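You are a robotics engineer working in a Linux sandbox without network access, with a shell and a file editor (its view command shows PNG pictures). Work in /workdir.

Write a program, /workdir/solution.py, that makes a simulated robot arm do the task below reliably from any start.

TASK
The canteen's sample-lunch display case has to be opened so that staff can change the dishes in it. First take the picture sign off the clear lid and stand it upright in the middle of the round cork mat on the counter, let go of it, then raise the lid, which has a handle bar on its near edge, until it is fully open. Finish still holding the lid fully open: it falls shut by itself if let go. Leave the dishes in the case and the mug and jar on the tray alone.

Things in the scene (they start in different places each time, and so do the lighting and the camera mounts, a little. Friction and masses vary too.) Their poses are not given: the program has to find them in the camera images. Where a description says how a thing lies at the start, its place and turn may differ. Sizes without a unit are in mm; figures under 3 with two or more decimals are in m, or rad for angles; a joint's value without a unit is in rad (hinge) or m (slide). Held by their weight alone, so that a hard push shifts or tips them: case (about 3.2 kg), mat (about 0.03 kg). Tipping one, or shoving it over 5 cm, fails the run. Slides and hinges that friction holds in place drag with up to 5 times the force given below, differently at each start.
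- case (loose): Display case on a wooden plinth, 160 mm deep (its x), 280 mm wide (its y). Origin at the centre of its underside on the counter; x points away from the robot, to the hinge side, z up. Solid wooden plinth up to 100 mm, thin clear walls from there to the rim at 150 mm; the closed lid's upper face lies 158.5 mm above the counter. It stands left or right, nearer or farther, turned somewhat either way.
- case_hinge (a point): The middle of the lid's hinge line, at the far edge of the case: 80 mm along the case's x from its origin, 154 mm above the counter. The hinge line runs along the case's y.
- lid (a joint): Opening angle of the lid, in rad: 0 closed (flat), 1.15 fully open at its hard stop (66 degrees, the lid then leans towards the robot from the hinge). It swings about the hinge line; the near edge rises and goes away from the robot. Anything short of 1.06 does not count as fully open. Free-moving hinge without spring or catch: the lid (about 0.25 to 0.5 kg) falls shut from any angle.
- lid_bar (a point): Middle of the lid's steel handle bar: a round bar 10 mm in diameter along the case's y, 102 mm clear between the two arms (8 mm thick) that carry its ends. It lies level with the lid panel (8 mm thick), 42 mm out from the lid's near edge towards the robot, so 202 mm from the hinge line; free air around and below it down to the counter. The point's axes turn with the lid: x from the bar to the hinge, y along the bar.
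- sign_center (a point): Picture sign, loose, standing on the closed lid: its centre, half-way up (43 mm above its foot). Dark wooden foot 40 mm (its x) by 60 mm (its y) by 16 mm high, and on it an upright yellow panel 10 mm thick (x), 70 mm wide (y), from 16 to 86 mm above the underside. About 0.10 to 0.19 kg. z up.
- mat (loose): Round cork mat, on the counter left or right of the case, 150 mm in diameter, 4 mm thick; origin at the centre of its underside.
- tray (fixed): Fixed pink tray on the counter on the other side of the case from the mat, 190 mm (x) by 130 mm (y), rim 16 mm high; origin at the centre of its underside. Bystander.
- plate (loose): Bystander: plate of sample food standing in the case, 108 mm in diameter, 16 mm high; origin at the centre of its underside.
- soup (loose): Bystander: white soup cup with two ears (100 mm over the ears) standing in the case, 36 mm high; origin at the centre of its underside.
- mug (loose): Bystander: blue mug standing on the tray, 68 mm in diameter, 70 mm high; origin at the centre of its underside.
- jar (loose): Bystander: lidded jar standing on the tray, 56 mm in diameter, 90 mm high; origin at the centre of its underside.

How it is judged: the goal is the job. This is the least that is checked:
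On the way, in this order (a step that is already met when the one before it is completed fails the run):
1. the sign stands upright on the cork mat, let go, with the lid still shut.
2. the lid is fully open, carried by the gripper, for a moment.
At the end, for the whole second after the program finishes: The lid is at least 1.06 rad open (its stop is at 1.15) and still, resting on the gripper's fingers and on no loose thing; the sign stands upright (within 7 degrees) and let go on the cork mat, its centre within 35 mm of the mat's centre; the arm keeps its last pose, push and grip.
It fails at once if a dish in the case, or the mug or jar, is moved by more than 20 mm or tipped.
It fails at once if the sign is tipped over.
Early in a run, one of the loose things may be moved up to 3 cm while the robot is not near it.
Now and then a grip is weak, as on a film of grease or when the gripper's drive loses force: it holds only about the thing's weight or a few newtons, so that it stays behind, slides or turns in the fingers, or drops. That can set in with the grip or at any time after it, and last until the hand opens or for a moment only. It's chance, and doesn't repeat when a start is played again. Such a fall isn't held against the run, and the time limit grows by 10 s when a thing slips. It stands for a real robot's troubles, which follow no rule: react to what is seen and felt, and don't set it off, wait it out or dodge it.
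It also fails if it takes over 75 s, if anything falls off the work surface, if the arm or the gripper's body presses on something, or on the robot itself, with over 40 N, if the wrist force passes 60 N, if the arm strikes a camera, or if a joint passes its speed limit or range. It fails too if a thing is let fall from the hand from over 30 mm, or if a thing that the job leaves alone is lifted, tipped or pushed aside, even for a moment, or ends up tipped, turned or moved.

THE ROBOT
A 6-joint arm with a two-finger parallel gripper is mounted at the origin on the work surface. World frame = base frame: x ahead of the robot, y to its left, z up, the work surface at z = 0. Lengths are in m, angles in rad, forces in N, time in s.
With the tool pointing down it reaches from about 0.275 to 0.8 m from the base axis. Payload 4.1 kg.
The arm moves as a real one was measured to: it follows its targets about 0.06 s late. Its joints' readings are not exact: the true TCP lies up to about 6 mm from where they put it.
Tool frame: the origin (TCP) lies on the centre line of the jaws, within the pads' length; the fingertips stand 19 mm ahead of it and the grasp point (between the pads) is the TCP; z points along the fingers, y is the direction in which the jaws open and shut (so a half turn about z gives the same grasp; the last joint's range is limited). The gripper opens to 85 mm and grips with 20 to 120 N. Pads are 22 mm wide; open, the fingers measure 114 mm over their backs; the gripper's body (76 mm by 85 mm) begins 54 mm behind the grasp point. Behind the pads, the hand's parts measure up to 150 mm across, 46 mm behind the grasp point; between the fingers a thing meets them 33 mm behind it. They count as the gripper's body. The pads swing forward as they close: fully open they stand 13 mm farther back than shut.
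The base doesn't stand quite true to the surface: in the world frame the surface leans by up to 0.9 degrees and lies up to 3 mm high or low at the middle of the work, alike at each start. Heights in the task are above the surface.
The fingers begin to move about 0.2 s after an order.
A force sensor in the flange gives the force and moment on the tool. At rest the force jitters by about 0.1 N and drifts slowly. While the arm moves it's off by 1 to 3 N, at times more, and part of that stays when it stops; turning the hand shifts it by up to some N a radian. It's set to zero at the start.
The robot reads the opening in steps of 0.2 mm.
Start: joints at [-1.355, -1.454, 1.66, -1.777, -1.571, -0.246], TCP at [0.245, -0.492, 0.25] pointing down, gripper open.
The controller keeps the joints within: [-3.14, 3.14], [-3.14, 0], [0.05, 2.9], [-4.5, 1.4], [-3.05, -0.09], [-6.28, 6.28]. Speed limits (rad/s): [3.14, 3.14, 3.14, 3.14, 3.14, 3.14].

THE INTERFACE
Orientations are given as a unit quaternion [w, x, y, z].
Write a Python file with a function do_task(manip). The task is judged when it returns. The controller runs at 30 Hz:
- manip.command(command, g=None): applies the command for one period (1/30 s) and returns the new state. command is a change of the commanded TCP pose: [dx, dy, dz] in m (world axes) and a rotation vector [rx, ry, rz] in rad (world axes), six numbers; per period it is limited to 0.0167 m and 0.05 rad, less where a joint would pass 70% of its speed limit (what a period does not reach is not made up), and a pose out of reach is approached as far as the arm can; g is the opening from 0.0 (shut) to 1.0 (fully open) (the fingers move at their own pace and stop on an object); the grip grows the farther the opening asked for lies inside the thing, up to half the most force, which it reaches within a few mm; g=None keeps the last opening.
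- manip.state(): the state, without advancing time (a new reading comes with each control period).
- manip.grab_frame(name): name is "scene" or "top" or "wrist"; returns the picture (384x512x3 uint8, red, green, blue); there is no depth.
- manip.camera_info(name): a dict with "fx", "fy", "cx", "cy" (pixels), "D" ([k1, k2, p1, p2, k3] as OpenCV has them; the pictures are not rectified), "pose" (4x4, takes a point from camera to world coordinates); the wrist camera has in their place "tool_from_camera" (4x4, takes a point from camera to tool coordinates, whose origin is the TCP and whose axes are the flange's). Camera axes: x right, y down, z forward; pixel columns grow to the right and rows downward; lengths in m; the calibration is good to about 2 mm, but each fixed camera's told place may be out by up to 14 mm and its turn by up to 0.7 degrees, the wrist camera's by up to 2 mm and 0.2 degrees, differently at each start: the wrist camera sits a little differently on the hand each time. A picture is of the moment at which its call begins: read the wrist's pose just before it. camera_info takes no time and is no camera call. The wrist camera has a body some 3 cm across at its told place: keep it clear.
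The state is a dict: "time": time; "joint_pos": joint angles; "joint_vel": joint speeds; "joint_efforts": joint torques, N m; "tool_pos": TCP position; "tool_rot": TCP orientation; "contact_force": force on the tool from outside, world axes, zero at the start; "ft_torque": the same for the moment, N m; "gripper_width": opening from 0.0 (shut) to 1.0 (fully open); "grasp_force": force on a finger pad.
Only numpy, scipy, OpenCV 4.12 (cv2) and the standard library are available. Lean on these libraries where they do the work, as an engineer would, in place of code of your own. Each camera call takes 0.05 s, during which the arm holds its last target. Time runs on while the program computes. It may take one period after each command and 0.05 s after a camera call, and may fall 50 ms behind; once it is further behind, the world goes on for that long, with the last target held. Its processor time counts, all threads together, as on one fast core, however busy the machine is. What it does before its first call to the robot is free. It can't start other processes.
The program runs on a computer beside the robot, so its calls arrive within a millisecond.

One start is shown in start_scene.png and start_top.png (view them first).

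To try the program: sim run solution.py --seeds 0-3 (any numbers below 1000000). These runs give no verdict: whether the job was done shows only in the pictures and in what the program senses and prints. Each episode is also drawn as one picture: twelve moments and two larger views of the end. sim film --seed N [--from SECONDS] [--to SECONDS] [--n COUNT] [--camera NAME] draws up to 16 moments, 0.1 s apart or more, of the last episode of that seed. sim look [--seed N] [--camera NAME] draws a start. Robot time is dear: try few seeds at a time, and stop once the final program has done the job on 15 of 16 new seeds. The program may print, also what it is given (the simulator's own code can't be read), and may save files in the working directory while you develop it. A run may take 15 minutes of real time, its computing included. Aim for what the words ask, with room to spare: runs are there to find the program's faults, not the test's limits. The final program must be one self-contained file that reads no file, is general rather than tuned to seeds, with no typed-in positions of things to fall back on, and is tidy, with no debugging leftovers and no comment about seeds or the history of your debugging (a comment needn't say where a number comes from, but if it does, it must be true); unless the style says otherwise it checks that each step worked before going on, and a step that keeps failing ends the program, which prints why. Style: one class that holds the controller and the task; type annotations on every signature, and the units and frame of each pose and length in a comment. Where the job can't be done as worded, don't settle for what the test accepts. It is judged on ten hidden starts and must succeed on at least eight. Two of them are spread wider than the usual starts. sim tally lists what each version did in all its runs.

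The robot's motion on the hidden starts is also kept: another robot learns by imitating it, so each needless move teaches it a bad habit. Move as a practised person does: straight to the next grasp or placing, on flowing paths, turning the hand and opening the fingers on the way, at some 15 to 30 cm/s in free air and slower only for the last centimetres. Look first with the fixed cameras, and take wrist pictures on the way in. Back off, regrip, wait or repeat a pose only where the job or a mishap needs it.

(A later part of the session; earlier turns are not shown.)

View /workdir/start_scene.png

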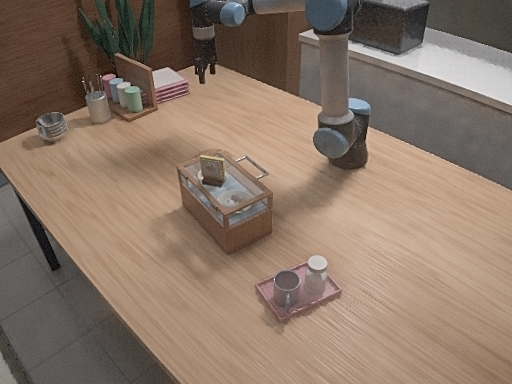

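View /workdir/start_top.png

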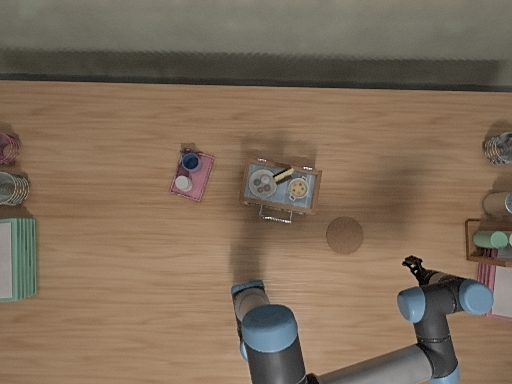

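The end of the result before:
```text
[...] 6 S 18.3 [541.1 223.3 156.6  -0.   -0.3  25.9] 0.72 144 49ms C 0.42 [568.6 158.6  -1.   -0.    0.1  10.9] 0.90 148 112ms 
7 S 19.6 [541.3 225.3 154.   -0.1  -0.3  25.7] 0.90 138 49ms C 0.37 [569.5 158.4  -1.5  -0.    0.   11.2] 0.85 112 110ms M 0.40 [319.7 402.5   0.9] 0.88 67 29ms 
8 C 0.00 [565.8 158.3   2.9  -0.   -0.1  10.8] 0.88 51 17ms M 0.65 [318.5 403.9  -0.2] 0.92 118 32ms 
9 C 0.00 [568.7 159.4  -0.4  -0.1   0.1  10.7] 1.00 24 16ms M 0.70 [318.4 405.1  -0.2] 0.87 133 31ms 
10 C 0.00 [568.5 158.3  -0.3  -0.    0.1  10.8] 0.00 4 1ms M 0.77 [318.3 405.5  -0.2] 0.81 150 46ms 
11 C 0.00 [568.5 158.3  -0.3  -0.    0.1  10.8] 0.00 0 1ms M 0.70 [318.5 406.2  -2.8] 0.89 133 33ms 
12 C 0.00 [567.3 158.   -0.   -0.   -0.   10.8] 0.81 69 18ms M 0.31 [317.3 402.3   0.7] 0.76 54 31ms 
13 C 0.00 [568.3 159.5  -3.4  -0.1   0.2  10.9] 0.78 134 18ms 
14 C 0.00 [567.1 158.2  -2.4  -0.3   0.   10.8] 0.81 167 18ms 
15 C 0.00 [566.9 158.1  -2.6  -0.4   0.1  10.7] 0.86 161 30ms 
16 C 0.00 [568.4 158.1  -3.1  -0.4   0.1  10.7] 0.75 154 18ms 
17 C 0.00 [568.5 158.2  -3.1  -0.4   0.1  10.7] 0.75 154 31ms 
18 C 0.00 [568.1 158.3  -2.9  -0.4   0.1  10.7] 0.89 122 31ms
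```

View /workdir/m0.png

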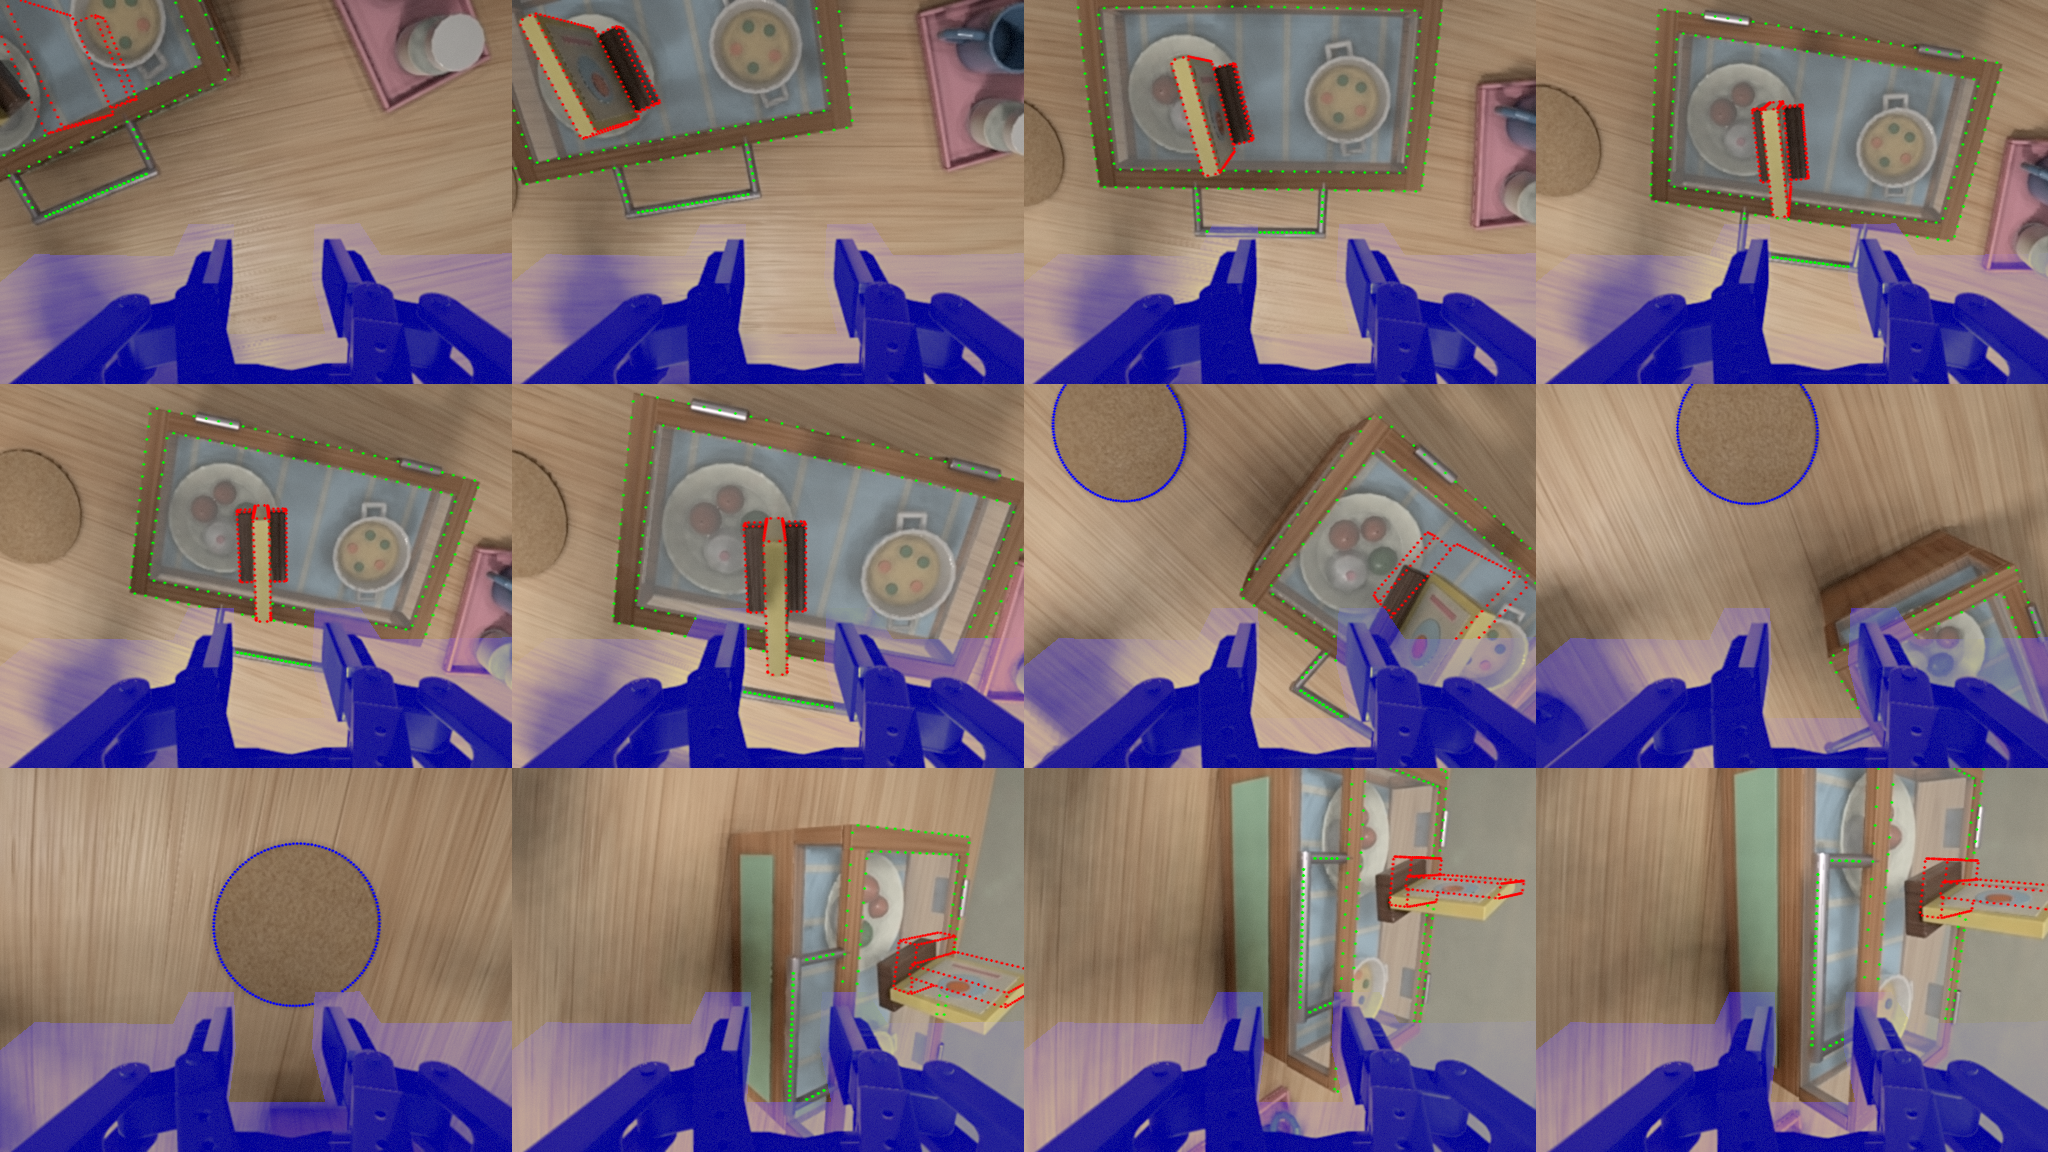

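```bash
cd /workdir; cat > ctl.py <<'E'


# ---------------------------------------------------------------- paths

PERIOD = 1 / 30  # s
FULL_GAP = 0.085  # m
TRAVEL_SPEED = 0.28  # m/s
ACCELERATION = 0.7  # m/s^2
TURN_SPEED = 1.25  # rad/s
GRIP_DEPTH = 0.025  # m, TCP below the sign's top
LID_STOP = 1.15  # rad


def smoothstep(share: Any) -> Any:
    """Eases from 0 to 1 as `share` goes from 0 to 1."""
    share = np.clip(share, 0.0, 1.0)
    return share * share * (3 - 2 * share)


def rounded_path(corners: Sequence[Array], radii: Sequence[float]) -> Array:
    """Points about 1 mm apart along a polyline (world, m) whose inner corners are cut `radii` (m) back."""
    pieces, blend = [corners[0]], np.linspace(0, 1, 40)[:, None]
    for corner, following, radius in zip(corners[1:], corners[2:], radii):
        back, ahead = np.atleast_2d(pieces[-1])[-1] - corner, following - corner
        entry, leave = (leg * min(1.0, radius / (np.linalg.norm(leg) + 1e-9)) for leg in (back, ahead))
        pieces.append(corner + (1 - blend) ** 2 * entry + blend ** 2 * leave)
    points = np.vstack([*pieces, corners[-1]])
    along = np.r_[0.0, np.cumsum(np.linalg.norm(np.diff(points, axis=0), axis=1))]
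    stations = np.linspace(0.0, along[-1], max(int(along[-1] / 0.001), 20))
    return np.column_stack([np.interp(stations, along, axis) for axis in points.T])


def timed_stations(limit: Array, spacing: float) -> Array:
    """The (fractional) station reached in each period, given each station's speed limit (m/s) and their spacing (m)."""
    gain = 2 * ACCELERATION * spacing * np.arange(len(limit))
    squared = np.r_[0.0, limit[1:-1] ** 2, 0.0]
    squared = np.minimum.accumulate(squared - gain) + gain
    squared = np.minimum.accumulate((squared + gain)[::-1])[::-1] - gain
    speed = np.sqrt(np.maximum(squared, 0.0))
    times = np.r_[0.0, np.cumsum(2 * spacing / (speed[1:] + speed[:-1]))]
    stations = np.interp(np.arange(-4 * PERIOD, times[-1] + 5 * PERIOD, PERIOD), times, np.arange(len(limit)))
    return np.convolve(stations, np.full(5, 0.2), "valid")


def hand_down(position: Sequence[float], heading: float) -> Array:
    """World pose of the tool pointing down at `position` (m), its x axis at `heading` (rad)."""
    return pose_of(position, (0, 0, heading)) @ pose_of((0, 0, 0), (math.pi, 0, 0))


def wrapped(angle: float) -> float:
    """The same angle within -pi to pi, rad."""
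    return math.remainder(angle, 2 * math.pi)


class DisplayCaseTask:
    """Controller and task."""

    def __init__(self, manip: Any) -> None:
        self.manip = manip
        self.state: dict[str, Any] = manip.state()
        self.target = self._tool()  # commanded TCP pose, world
        self.gap = FULL_GAP  # commanded finger gap, m
        self.jobs: list[Callable[[], None]] = []  # picture work, one piece a period
        self.case = np.eye(4)  # world pose
        self.sign = np.eye(4)  # world pose while it stands
        self.mat = np.eye(4)  # world pose
        self.held: Optional[Array] = None  # the sign's pose in the tool frame while it is gripped
        self.confirmed: set[str] = set()  # the things the wrist camera has measured
        self.side = 1.0

    # ------------------------------------------------------------ robot

    def _tool(self) -> Array:
        return pose_of(self.state["tool_pos"], Rotation.from_quat(self.state["tool_rot"], scalar_first=True).as_rotvec())

    def _width(self) -> float:
        return self.state["gripper_width"] * FULL_GAP

    def _step(self, pose: Array) -> None:
        change = difference(pose, self.target)
        change /= max(1.0, np.linalg.norm(change[:3]) / 0.0165, np.linalg.norm(change[3:]) / 0.049)
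        self.state = self.manip.command(change, self.gap / FULL_GAP)
        self.target = moved(self.target, change)
        if self.jobs:
            self.jobs.pop(0)()

    def _set_gap(self, gap: float) -> None:
        self.gap = gap

    def _hold(self, seconds: float, done: Callable[[], bool] = lambda: False) -> bool:
        for _ in range(round(seconds / PERIOD)):
            if done():
                return True
            self._step(self.target)
        return done()

    def _rest_force(self, periods: int = 3) -> Array:
        readings = []
        for _ in range(periods):
            self._step(self.target)
            readings.append(self.state["contact_force"])
        return np.mean(readings, axis=0)

    def _glide(self, goal: Callable[[], Array], vias: Sequence[tuple[Array, float]] = (),
               straight: tuple[float, float] = (0.0, 0.0), events: Sequence[tuple[float, Callable[[], None]]] = (),
               stop: Callable[[float], bool] = lambda left: False, end_speed: float = 0.04) -> bool:
        start, end = self.target, goal()
        points = rounded_path([start[:3, 3], *(via for via, _ in vias), end[:3, 3]], [radius for _, radius in vias])
        turn = difference(end, start)[3:]
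        length = float(np.linalg.norm(np.diff(points, axis=0), axis=1).sum()) + 1e-4
        along, spacing = np.linspace(0.0, length, len(points), retstep=True)
        before, after = np.minimum(straight, 0.4 * length)
        turned = smoothstep((along - before) / (length - before - after))
        bend = gaussian_filter1d(np.linalg.norm(np.gradient(np.gradient(points, axis=0), axis=0), axis=1), 3)
        limit = np.minimum.reduce([np.minimum(TRAVEL_SPEED, end_speed + 2.0 * (length - along)),
                                   spacing * np.sqrt(ACCELERATION / (bend + 1e-12)),
                                   spacing * TURN_SPEED / (np.gradient(turned) * np.linalg.norm(turn) + 1e-12)])
        stations = timed_stations(limit, spacing)
        course = np.c_[points - start[:3, 3], np.outer(turned, turn), length - along]
        due = sorted(((length - mark if mark >= 0 else -mark, act) for mark, act in events), key=lambda event: event[0])
        clock, pace, rough, shift = 0.0, 1.0, np.zeros(6), np.zeros(6)
        while True:
            clock += pace
            station = np.interp(clock, np.arange(len(stations)), stations)
            index = min(int(station), len(course) - 2)
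            row = course[index] + (station - index) * (course[index + 1] - course[index])
            wanted = difference(goal(), end)
            rough += 0.3 * (wanted - rough)
            shift += 0.3 * (rough - shift)
            self._step(moved(moved(start, row[:6]), shift))
            left, owed = row[6], np.linalg.norm((wanted - shift) * (1, 1, 1, 0.05, 0.05, 0.05))
            pace += 0.4 * (min(1.0, (0.002 + 0.2 * left) / (owed + 1e-9)) ** 2 - pace)
            if stop(left):
                return False
            if due and not self.jobs and length - left >= due[0][0] - 1e-6:
                due.pop(0)[1]()
            if clock >= len(stations) - 1 and owed < 0.0005 and not due and not self.jobs:
                return True

    # ------------------------------------------------------------ looking

    def _shoot(self, name: str) -> Shot:
        info = self.manip.camera_info(name)
        self.state = self.manip.state()
        tool, wrist = self._tool(), name == "wrist"
        return {"K": np.array([[info["fx"], 0, info["cx"]], [0, info["fy"], info["cy"]], [0, 0, 1]]),
                "D": np.asarray(info["D"], float),
                "pose": tool @ info["tool_from_camera"] if wrist else np.asarray(info["pose"]),
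                "tool": tool,
                "solids": [(tool, hand_boxes(self._width()))] if wrist else [],
                "rgb": self.manip.grab_frame(name)}

    def _look(self, *readers: Callable[[Shot], None]) -> None:
        shot = self._shoot("wrist")
        readers[0](shot)
        self.jobs += [lambda reader=reader: reader(shot) for reader in readers[1:]]

    def _survey(self) -> None:
        shot = self._shoot("top")
        middle = np.array([0.55, 0.0, 0.0])
        self.case, case_score = find_case_window(shot, middle, (0.33, 0.48))
        self.sign, sign_score = find_sign(shot, apply(self.case, (0, 0, LID_TOP)), 0.14, np.radians(np.arange(0, 180, 7.5)))
        self.mat, mat_score = find_mat(shot, middle - (0.05, 0, 0), (0.33, 0.58), [(self.case, CASE_BOXES)])
        DBG('survey', case_score, sign_score, mat_score, self.case, self.sign, self.mat)

    def _sign_solid(self, shot: Shot) -> Solid:
        return (self.sign if self.held is None else shot["tool"] @ self.held), SIGN_BOXES

    def _read_case(self, shot: Shot) -> None:
        solids, guess, spread = [self._sign_solid(shot)], self.case, np.array([0.003, 0.003, 0.003, 0.003, 0.003, 0.004])
        if "case" not in self.confirmed:
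            guess, score = find_case_frame(shot, guess, 0.065, solids)
            DBG('case acquire', score)
            if score < 0.25:
                return
            spread = np.array([0.005, 0.005, 0.005, 0.008, 0.008, 0.05])
        pose, share, count = fit_outline(shot, guess, spread, CASE_OUTLINE, CASE_BOXES, solids, (0.004, 0.002, 0.001))
        DBG('case', share, count, pose)
        if share > 0.65 and count > 80:
            self.case = pose
            self.confirmed.add("case")

    def _read_sign(self, shot: Shot) -> None:
        guess = self.sign.copy()
        guess[2, 3] = apply(self.case, (0, 0, LID_TOP))[2]
        guess, score = find_sign(shot, guess[:3, 3], 0.06, yaw_of(guess) + np.radians(np.arange(-20, 21, 5)))
        spread = np.array([0.005, 0.005, 0.001, 0.005, 0.005, 0.1])
        pose, share, count = fit_outline(shot, guess, spread, SIGN_OUTLINE, SIGN_BOXES, [], (0.003, 0.0015, 0.0008))
        DBG('sign', score, share, count, pose)
        if score > 8 and share > 0.55 and count > 80:
            self.sign = pose
            self.confirmed.add("sign")

    def _read_mat(self, shot: Shot) -> None:
        solids = [self._sign_solid(shot), (self.case, CASE_BOXES)]
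        guess, score = find_mat(shot, self.mat[:3, 3], (0.06, 0.06), solids)
        spread = np.array([0.005, 0.005, 0.003, 0.004, 0.004, 0.001])
        pose, share, count = fit_outline(shot, guess, spread, MAT_OUTLINE, [], solids, (0.003, 0.0015))
        DBG('mat', score, share, count, pose)
        if score > 0.2 and share > 0.65 and count > 50:
            self.mat = pose
            self.confirmed.add("mat")

    def _read_held(self, shot: Shot) -> None:
        spread = np.array([0.003, 0.003, 0.005, 0.03, 0.03, 0.01])
        pose, share, count = fit_outline(shot, shot["tool"] @ self.held, spread, SIGN_OUTLINE, SIGN_BOXES, [], (0.003, 0.0015, 0.0008))
        DBG('held', share, count, np.linalg.inv(shot["tool"]) @ pose)

    # ------------------------------------------------------------ task

    def _pick_sign(self) -> None:
        now = yaw_of(self.target)
        _, flip, self.side = min(
            (abs(wrapped(yaw_of(self.sign) + flip - now)) + abs(wrapped(yaw_of(self.case) + side * math.pi / 2 - yaw_of(self.sign) - flip)), flip, side)
            for flip in (-math.pi / 2, math.pi / 2) for side in (-1.0, 1.0))
        grip = hand_down((0, 0, SIGN_TOP - GRIP_DEPTH), flip)

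        def goal() -> Array:
            return hand_down(apply(self.sign, grip[:3, 3]), yaw_of(self.sign) + flip)

        def look() -> None:
            self._look(self._read_case, self._read_sign)

        self.gap = 0.048
        self._glide(goal, [(goal()[:3, 3] + (0, 0, 0.115), 0.065)], (0.0, 0.10),
                    [(0.19, look), (0.125, look), (0.075, look), (0.004, lambda: self._set_gap(0.0))],
                    lambda left: left < 0.05 and "sign" not in self.confirmed)
        if not self._hold(1.0, lambda: self.state["grasp_force"] > 15):
            raise RuntimeError("no grip")
        self._hold(0.1)
        self.held = np.linalg.inv(grip)

    def _place_sign(self) -> None:
        heading = yaw_of(self.case) + self.side * math.pi / 2

        def goal() -> Array:
            return hand_down(apply(self.mat, (0, 0, MAT_TOP)) + (0, 0, self.held[2, 3] + 0.005), heading)

        def look() -> None:
            self._look(self._read_held, self._read_mat)

        high = self.target[2, 3] + 0.04
        self._glide(goal, [(np.r_[self.target[:2, 3], high], 0.025), (np.r_[goal()[:2, 3], high], 0.10)], (0.02, 0.08),
                    [(-0.012, lambda: self._look(self._read_held)), (0.22, look), (0.12, look), (0.05, look)])
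        rest = self.state["contact_force"][2]
        for _ in range(40):
            self._step(moved(self.target, np.array([0, 0, -0.012 * PERIOD, 0, 0, 0])))
            if self.state["contact_force"][2] - rest > 3.0:
                break
        DBG('touch', self.target, self._tool())
        self.gap = 0.032
        self.sign, self.held = self._tool() @ self.held, None
        self._hold(1.0, lambda: self._width() > 0.024)

    def _bar_pose(self, angle: float) -> Array:
        bar = HINGE + BAR_REACH * np.array([-math.cos(angle), 0.0, math.sin(angle)])
        return self.case @ pose_of(bar, (0, -self.lean, 0)) @ hand_down((0, 0, 0), self.side * math.pi / 2)

    def _grip_bar(self) -> None:
        for self.lean in np.radians(np.arange(35, 9, -1)):
            if np.linalg.norm(apply(self._bar_pose(0.0), (0, 0, -0.30))[:2]) > 0.27:
                break
        DBG('lean', self.lean)
        above = apply(self._bar_pose(0.0), (0, 0, -0.075))

        def look() -> None:
            self._look(self._read_case)

        self._glide(lambda: self._bar_pose(0.0), [(np.r_[self.target[:2, 3], above[2]], 0.09), (above, 0.045)], (0.05, 0.06),
                    [(-0.07, lambda: self._look(lambda s: None)), (0.13, look), (0.08, look), (0.045, look)])
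        self.rest = self._rest_force()
        self.gap = 0.0085
        self._hold(0.7)

    def _raise_lid(self) -> None:
        give = np.zeros(3)
        n = 400
        angles = np.linspace(0, LID_STOP + 0.04, n)
        limit = np.clip(0.012 + 2.0 * BAR_REACH * (LID_STOP - 0.03 - angles), 0.012, 0.15)
        for station in timed_stations(limit, BAR_REACH * angles[1]):
            angle = station * angles[1]
            axes = self.case[:3, :3] @ np.array([[-math.cos(angle), 0, math.sin(angle)], [0, 1, 0], [math.sin(angle), 0, math.cos(angle)]]).T
            force = (self.state["contact_force"] - self.rest) @ axes
            give[:2] += 0.00003 * force[:2]
            DBG('lid', angle, force, give * 1000, self._width() * 1000, self.state["grasp_force"])
            self._step(moved(self._bar_pose(angle), np.r_[axes @ give, 0, 0, 0]))
            if angle > 1.08 and force[2] < -6:
                break
        self._hold(0.5)
        self._look(lambda s: None)

    def run(self) -> None:
        self._survey()
        self._pick_sign()
        self._place_sign()
        self._grip_bar()
        self._raise_lid()


def do_task(manip: Any) -> None:
    cv2.setNumThreads(1)
    DisplayCaseTask(manip).run()
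E
cat > dev.py <<'E'


# ---- development wrapper
import pickle as _pk, time as _tm
_NOW=[0.0]
def DBG(*a):
    o=[]
    for x in a:
        if isinstance(x,np.ndarray) and x.shape==(4,4): x=np.r_[x[:3,3]*1e3,np.degrees(Rotation.from_matrix(x[:3,:3]).as_euler('xyz'))]
        if isinstance(x,np.ndarray): o.append('['+' '.join('%.1f'%v for v in x)+']')
        elif isinstance(x,(float,np.floating)): o.append('%.3f'%x)
        else: o.append(str(x))
    _TXT.append('%.2f '%_NOW[0]+' '.join(o))
_TXT=[]
class _M:
    def __init__(s,m): s.m=m; s.log=[]; s.frames=[]
    def state(s): return s.m.state()
    def camera_info(s,n): return s.m.camera_info(n)
    def command(s,c,g=None):
        r=s.m.command(c,g); s.log.append((np.array(c),g,r)); _NOW[0]=r['time']; return r
    def grab_frame(s,n):
        st=s.m.state(); i=s.m.camera_info(n); f=s.m.grab_frame(n); s.frames.append((n,st,i,f)); return f
_inner=do_task
def do_task(manip):
    m=_M(manip)
    try: _inner(m)
    finally:
        name='/workdir/d/r_%d.pkl'%(_tm.time_ns()//1000%10**11)
        _pk.dump(dict(log=m.log,frames=m.frames,txt=_TXT),open(name,'wb')); print('LOG',name)
E
cat > go.sh <<'E'
#!/bin/bash
# usage: go.sh seeds [extra file]
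cat vis.py ctl.py dev.py $2 > run.py
sim run run.py --seeds $1 | tee out.txt | grep -v 'drawn\|printed:\|LOG' | cut -c1-250
python3 - <<'P'
import re,os
s=None
for l in open('out.txt'):
    m=re.match(r'seed (\d+):',l)
    if m: s=m[1]
    m=re.search(r'LOG (\S+)',l)
    if m: os.replace(m[1],f'd/s{s}.pkl')
P
E
chmod +x go.sh
cat > show.py <<'E'
import pickle,sys,numpy as np,cv2
np.set_printoptions(precision=2,suppress=True,linewidth=200)
d=pickle.load(open(f'd/s{sys.argv[1]}.pkl','rb'))
if len(sys.argv)==2: print('\n'.join(d['txt']))
elif sys.argv[2]=='f':
    im=[]
    for n,s,i,f in d['frames']:
        f=f[...,::-1].copy(); cv2.putText(f,'%.2f'%s['time'],(5,20),0,.6,(0,255,255),2); im.append(f)
    if len(sys.argv)>3: im=im[int(sys.argv[3]):int(sys.argv[4])]
    im+=[im[0]*0]*(-len(im)%4); cv2.imwrite('m.png',np.vstack([np.hstack(im[i:i+4]) for i in range(0,len(im),4)]))
else:
    for c,g,s in d['log']:
        if float(sys.argv[2])<=s['time']<=float(sys.argv[3]): print('%.2f'%s['time'],'v=%.3f'%(np.linalg.norm(c[:3])*30),s['tool_pos']*1e3,s['contact_force'],'g %.1f w %.1f f %.1f'%(g*85,s['gripper_width']*85,s['grasp_force']))
E
./go.sh 6; python3 show.py 6; python3 show.py 6 f
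```

View /workdir/m.png

```text
seed 6: ran (16.67 s, 0.08 s of it while the program computed)
  peaks (forces smoothed over 0.04 s; joint_speed as a share of its limit): {'wrist_N': 8.23, 'joint_speed': 0.41}
1 run
0.00 survey 0.668 10.124 0.852 [550.0 -54.0 0.0 0.0 0.0 12.0] [537.5 -24.0 158.5 0.0 0.0 112.5] [413.0 270.0 0.0 0.0 0.0 0.0]
2.03 case acquire 0.519
2.03 case 0.922 166 [554.8 -44.8 1.1 -0.1 0.2 10.8]
2.12 sign 23.513 0.793 121 [538.2 -16.8 159.3 0.0 -0.0 114.1]
2.35 case 0.796 196 [555.6 -45.6 1.2 -0.1 0.3 10.7]
2.43 sign 26.124 0.919 185 [539.3 -17.7 159.5 0.0 0.1 113.7]
2.67 case 0.914 174 [556.0 -46.0 1.1 -0.1 0.3 10.7]
2.75 sign 26.283 0.834 145 [540.3 -17.8 159.3 -0.0 0.1 114.1]
4.28 held 0.744 90 [-0.7 0.7 61.4 -179.7 0.4 -89.9]
5.53 held 0.778 90 [-0.8 0.8 61.6 -179.7 0.3 -90.0]
5.62 mat 0.763 0.933 150 [439.3 274.8 1.0 0.0 0.0 0.0]
5.98 held 0.703 91 [-0.5 0.8 60.3 -179.6 -0.1 -89.9]
6.07 mat 0.599 0.918 122 [440.4 275.7 1.0 0.0 -0.0 -0.0]
6.37 held 0.696 92 [-0.6 0.8 60.3 -178.7 -0.0 -89.9]
6.45 mat 0.513 0.860 114 [440.5 275.9 -0.0 0.0 0.0 0.0]
7.65 touch [440.5 275.9 64.0 180.0 0.0 100.7] [440.4 275.9 64.4 -180.0 0.0 100.7]
7.98 lean 0.611
9.80 case 0.910 100 [556.8 -44.3 0.5 -0.1 0.3 10.7]
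10.08 case 0.793 164 [555.8 -44.6 0.7 -0.2 0.3 10.7]
10.37 case 0.956 135 [556.2 -44.5 0.4 -0.2 0.3 10.7]
11.92 lid 0.000 [2.9 -0.5 -1.3] [0.1 -0.0 0.0] 8.923 22.132
11.95 lid 0.000 [2.3 -0.7 -1.8] [0.2 -0.0 0.0] 8.923 22.085
11.98 lid 0.002 [1.2 -1.0 -1.9] [0.2 -0.1 0.0] 8.923 22.025
12.02 lid 0.006 [0.3 -0.8 -1.9] [0.2 -0.1 0.0] 8.923 21.997
12.05 lid 0.012 [-0.5 -0.7 -2.3] [0.2 -0.1 0.0] 8.923 21.968
12.08 lid 0.021 [-0.7 -0.9 -2.4] [0.2 -0.1 0.0] 8.923 21.953
12.12 lid 0.035 [-0.6 -1.0 -2.9] [0.2 -0.2 0.0] 8.923 21.953
12.15 lid 0.052 [-0.7 -0.6 -3.3] [0.1 -0.2 0.0] 8.923 21.966
12.18 lid 0.072 [-0.1 0.1 -3.7] [0.1 -0.2 0.0] 8.923 22.002
12.22 lid 0.095 [1.8 0.5 -3.8] [0.2 -0.2 0.0] 8.923 22.085
12.25 lid 0.119 [3.2 -0.3 -4.3] [0.3 -0.2 0.0] 8.923 22.166
12.28 lid 0.143 [7.0 0.7 -4.5] [0.5 -0.2 0.0] 8.923 22.365
12.32 lid 0.168 [6.7 1.4 -4.0] [0.7 -0.1 0.0] 8.923 22.345
12.35 lid 0.193 [7.3 0.5 -3.2] [0.9 -0.1 0.0] 8.923 22.335
12.38 lid 0.217 [7.3 1.2 -3.5] [1.1 -0.1 0.0] 8.923 22.306
12.42 lid 0.242 [5.7 1.6 -3.5] [1.3 -0.0 0.0] 8.923 22.162
12.45 lid 0.267 [4.3 1.0 -3.8] [1.4 0.0 0.0] 8.923 21.994
12.48 lid 0.292 [4.8 1.1 -3.5] [1.6 0.1 0.0] 8.923 22.018
12.52 lid 0.316 [4.7 0.5 -3.6] [1.7 0.1 0.0] 8.923 22.099
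12.55 lid 0.341 [5.6 0.4 -3.6] [1.9 0.1 0.0] 8.923 21.987
12.58 lid 0.366 [7.3 -0.3 -4.1] [2.1 0.1 0.0] 8.923 22.082
12.62 lid 0.391 [7.6 -1.0 -3.2] [2.3 0.0 0.0] 8.923 22.119
12.65 lid 0.415 [5.9 0.1 -3.0] [2.5 0.0 0.0] 8.923 21.940
12.68 lid 0.440 [5.3 -0.1 -3.9] [2.7 0.0 0.0] 8.923 21.763
12.72 lid 0.465 [6.0 0.8 -4.2] [2.8 0.1 0.0] 8.923 21.810
12.75 lid 0.490 [7.3 0.2 -3.9] [3.1 0.1 0.0] 8.923 21.917
12.78 lid 0.514 [4.8 -0.6 -3.1] [3.2 0.1 0.0] 8.923 21.720
12.82 lid 0.539 [3.9 -0.4 -3.7] [3.3 0.0 0.0] 8.923 21.547
12.85 lid 0.564 [5.8 -0.5 -4.5] [3.5 0.0 0.0] 8.923 21.696
12.88 lid 0.589 [7.3 0.1 -3.1] [3.7 0.0 0.0] 8.923 21.882
12.92 lid 0.614 [5.7 -0.8 -3.3] [3.9 0.0 0.0] 8.923 21.636
12.95 lid 0.638 [5.0 -1.3 -3.1] [4.0 -0.0 0.0] 8.923 21.563
12.98 lid 0.663 [5.6 -1.2 -4.2] [4.2 -0.1 0.0] 8.923 21.614
13.02 lid 0.688 [5.6 -0.5 -3.5] [4.4 -0.1 0.0] 8.923 21.794
13.05 lid 0.713 [3.0 -1.3 -3.4] [4.5 -0.1 0.0] 8.923 21.446
13.08 lid 0.737 [4.9 -1.5 -2.9] [4.6 -0.2 0.0] 8.923 21.524
13.12 lid 0.762 [8.5 0.2 -3.6] [4.9 -0.2 0.0] 8.923 21.791
13.15 lid 0.786 [6.7 0.7 -2.6] [5.1 -0.1 0.0] 8.923 21.738
13.18 lid 0.809 [4.8 -0.6 -2.8] [5.2 -0.2 0.0] 8.923 21.499
13.22 lid 0.831 [1.3 -1.9 -2.2] [5.2 -0.2 0.0] 8.923 21.110
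13.25 lid 0.851 [3.1 -2.2 -3.9] [5.3 -0.3 0.0] 8.923 21.241
13.28 lid 0.870 [3.7 -2.5 -2.8] [5.4 -0.4 0.0] 8.923 21.305
13.32 lid 0.888 [6.1 -1.8 -3.5] [5.6 -0.4 0.0] 8.923 21.438
13.35 lid 0.905 [0.6 -2.3 -3.0] [5.6 -0.5 0.0] 8.923 21.082
13.38 lid 0.921 [5.0 -0.9 -3.4] [5.8 -0.5 0.0] 8.923 21.532
13.42 lid 0.936 [5.1 -0.6 -3.5] [6.0 -0.5 0.0] 8.923 21.331
13.45 lid 0.950 [2.3 -1.2 -2.5] [6.0 -0.6 0.0] 8.923 21.052
13.48 lid 0.962 [1.2 -0.5 -2.4] [6.1 -0.6 0.0] 8.923 20.950
13.52 lid 0.975 [0.6 -0.5 -2.6] [6.1 -0.6 0.0] 8.923 20.974
13.55 lid 0.986 [2.2 -0.7 -2.4] [6.1 -0.6 0.0] 8.923 21.015
13.58 lid 0.996 [3.5 -0.7 -2.1] [6.3 -0.6 0.0] 8.923 21.051
13.62 lid 1.006 [4.4 -0.6 -2.7] [6.4 -0.7 0.0] 8.923 21.178
13.65 lid 1.016 [3.7 -1.1 -3.1] [6.5 -0.7 0.0] 8.923 21.319
13.68 lid 1.024 [0.4 -1.8 -2.4] [6.5 -0.7 0.0] 8.923 20.836
13.72 lid 1.032 [-0.2 -1.5 -2.5] [6.5 -0.8 0.0] 8.923 20.822
13.75 lid 1.040 [3.6 -0.7 -1.6] [6.6 -0.8 0.0] 8.923 21.077
13.78 lid 1.047 [1.6 -0.7 -2.1] [6.7 -0.8 0.0] 8.923 20.879
13.82 lid 1.054 [1.7 -0.3 -1.4] [6.7 -0.8 0.0] 8.923 20.810
13.85 lid 1.060 [0.4 -1.0 -1.9] [6.7 -0.9 0.0] 8.923 20.797
13.88 lid 1.066 [0.9 -1.0 -2.1] [6.7 -0.9 0.0] 8.923 20.796
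13.92 lid 1.071 [0.6 -0.8 -2.6] [6.8 -0.9 0.0] 8.923 20.805
13.95 lid 1.076 [2.3 -0.3 -2.1] [6.8 -0.9 0.0] 8.923 20.822
13.98 lid 1.081 [0.8 0.1 -2.4] [6.9 -0.9 0.0] 8.923 20.803
14.02 lid 1.085 [0.3 -0.7 -2.4] [6.9 -1.0 0.0] 8.923 20.767
14.05 lid 1.089 [0.6 -0.6 -2.1] [6.9 -1.0 0.0] 8.923 20.755
14.08 lid 1.093 [0.6 -0.5 -2.6] [6.9 -1.0 0.0] 8.923 20.782
14.12 lid 1.097 [1.3 -0.3 -2.2] [6.9 -1.0 0.0] 8.923 20.773
14.15 lid 1.100 [1.4 -0.1 -2.0] [7.0 -1.0 0.0] 8.923 20.762
14.18 lid 1.104 [0.7 -0.2 -1.9] [7.0 -1.0 0.0] 8.923 20.738
14.22 lid 1.107 [0.7 -0.1 -2.1] [7.0 -1.0 0.0] 8.923 20.722
14.25 lid 1.109 [2.8 -0.4 -3.1] [7.1 -1.0 0.0] 8.923 21.113
14.28 lid 1.112 [0.5 -0.3 -2.1] [7.1 -1.0 0.0] 8.923 20.703
14.32 lid 1.114 [0.4 0.0 -2.1] [7.1 -1.0 0.0] 8.923 20.707
14.35 lid 1.117 [0.5 -0.3 -1.9] [7.2 -1.0 0.0] 8.923 20.703
14.38 lid 1.119 [0.4 -0.3 -2.3] [7.2 -1.1 0.0] 8.923 20.702
14.42 lid 1.121 [0.2 0.2 -2.4] [7.2 -1.0 0.0] 8.923 20.699
14.45 lid 1.123 [0.4 0.4 -2.2] [7.2 -1.0 0.0] 8.923 20.685
14.48 lid 1.125 [0.6 -0.2 -1.9] [7.2 -1.0 0.0] 8.923 20.705
14.52 lid 1.127 [0.7 -0.3 -2.1] [7.2 -1.1 0.0] 8.923 20.691
14.55 lid 1.129 [0.5 -0.5 -2.3] [7.2 -1.1 0.0] 8.923 20.679
14.58 lid 1.131 [0.2 -0.4 -2.0] [7.2 -1.1 0.0] 8.923 20.669
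14.62 lid 1.133 [0.3 -0.2 -2.5] [7.3 -1.1 0.0] 8.923 20.666
14.65 lid 1.135 [2.1 -0.2 -1.6] [7.3 -1.1 0.0] 8.923 20.722
14.68 lid 1.137 [0.4 -0.6 -1.8] [7.3 -1.1 0.0] 8.923 20.657
14.72 lid 1.139 [-0.4 -0.4 -1.8] [7.3 -1.1 0.0] 8.923 20.626
14.75 lid 1.141 [0.0 -0.3 -2.3] [7.3 -1.1 0.0] 8.923 20.631
14.78 lid 1.143 [2.9 0.9 -7.3] [7.4 -1.1 0.0] 8.923 21.024
```

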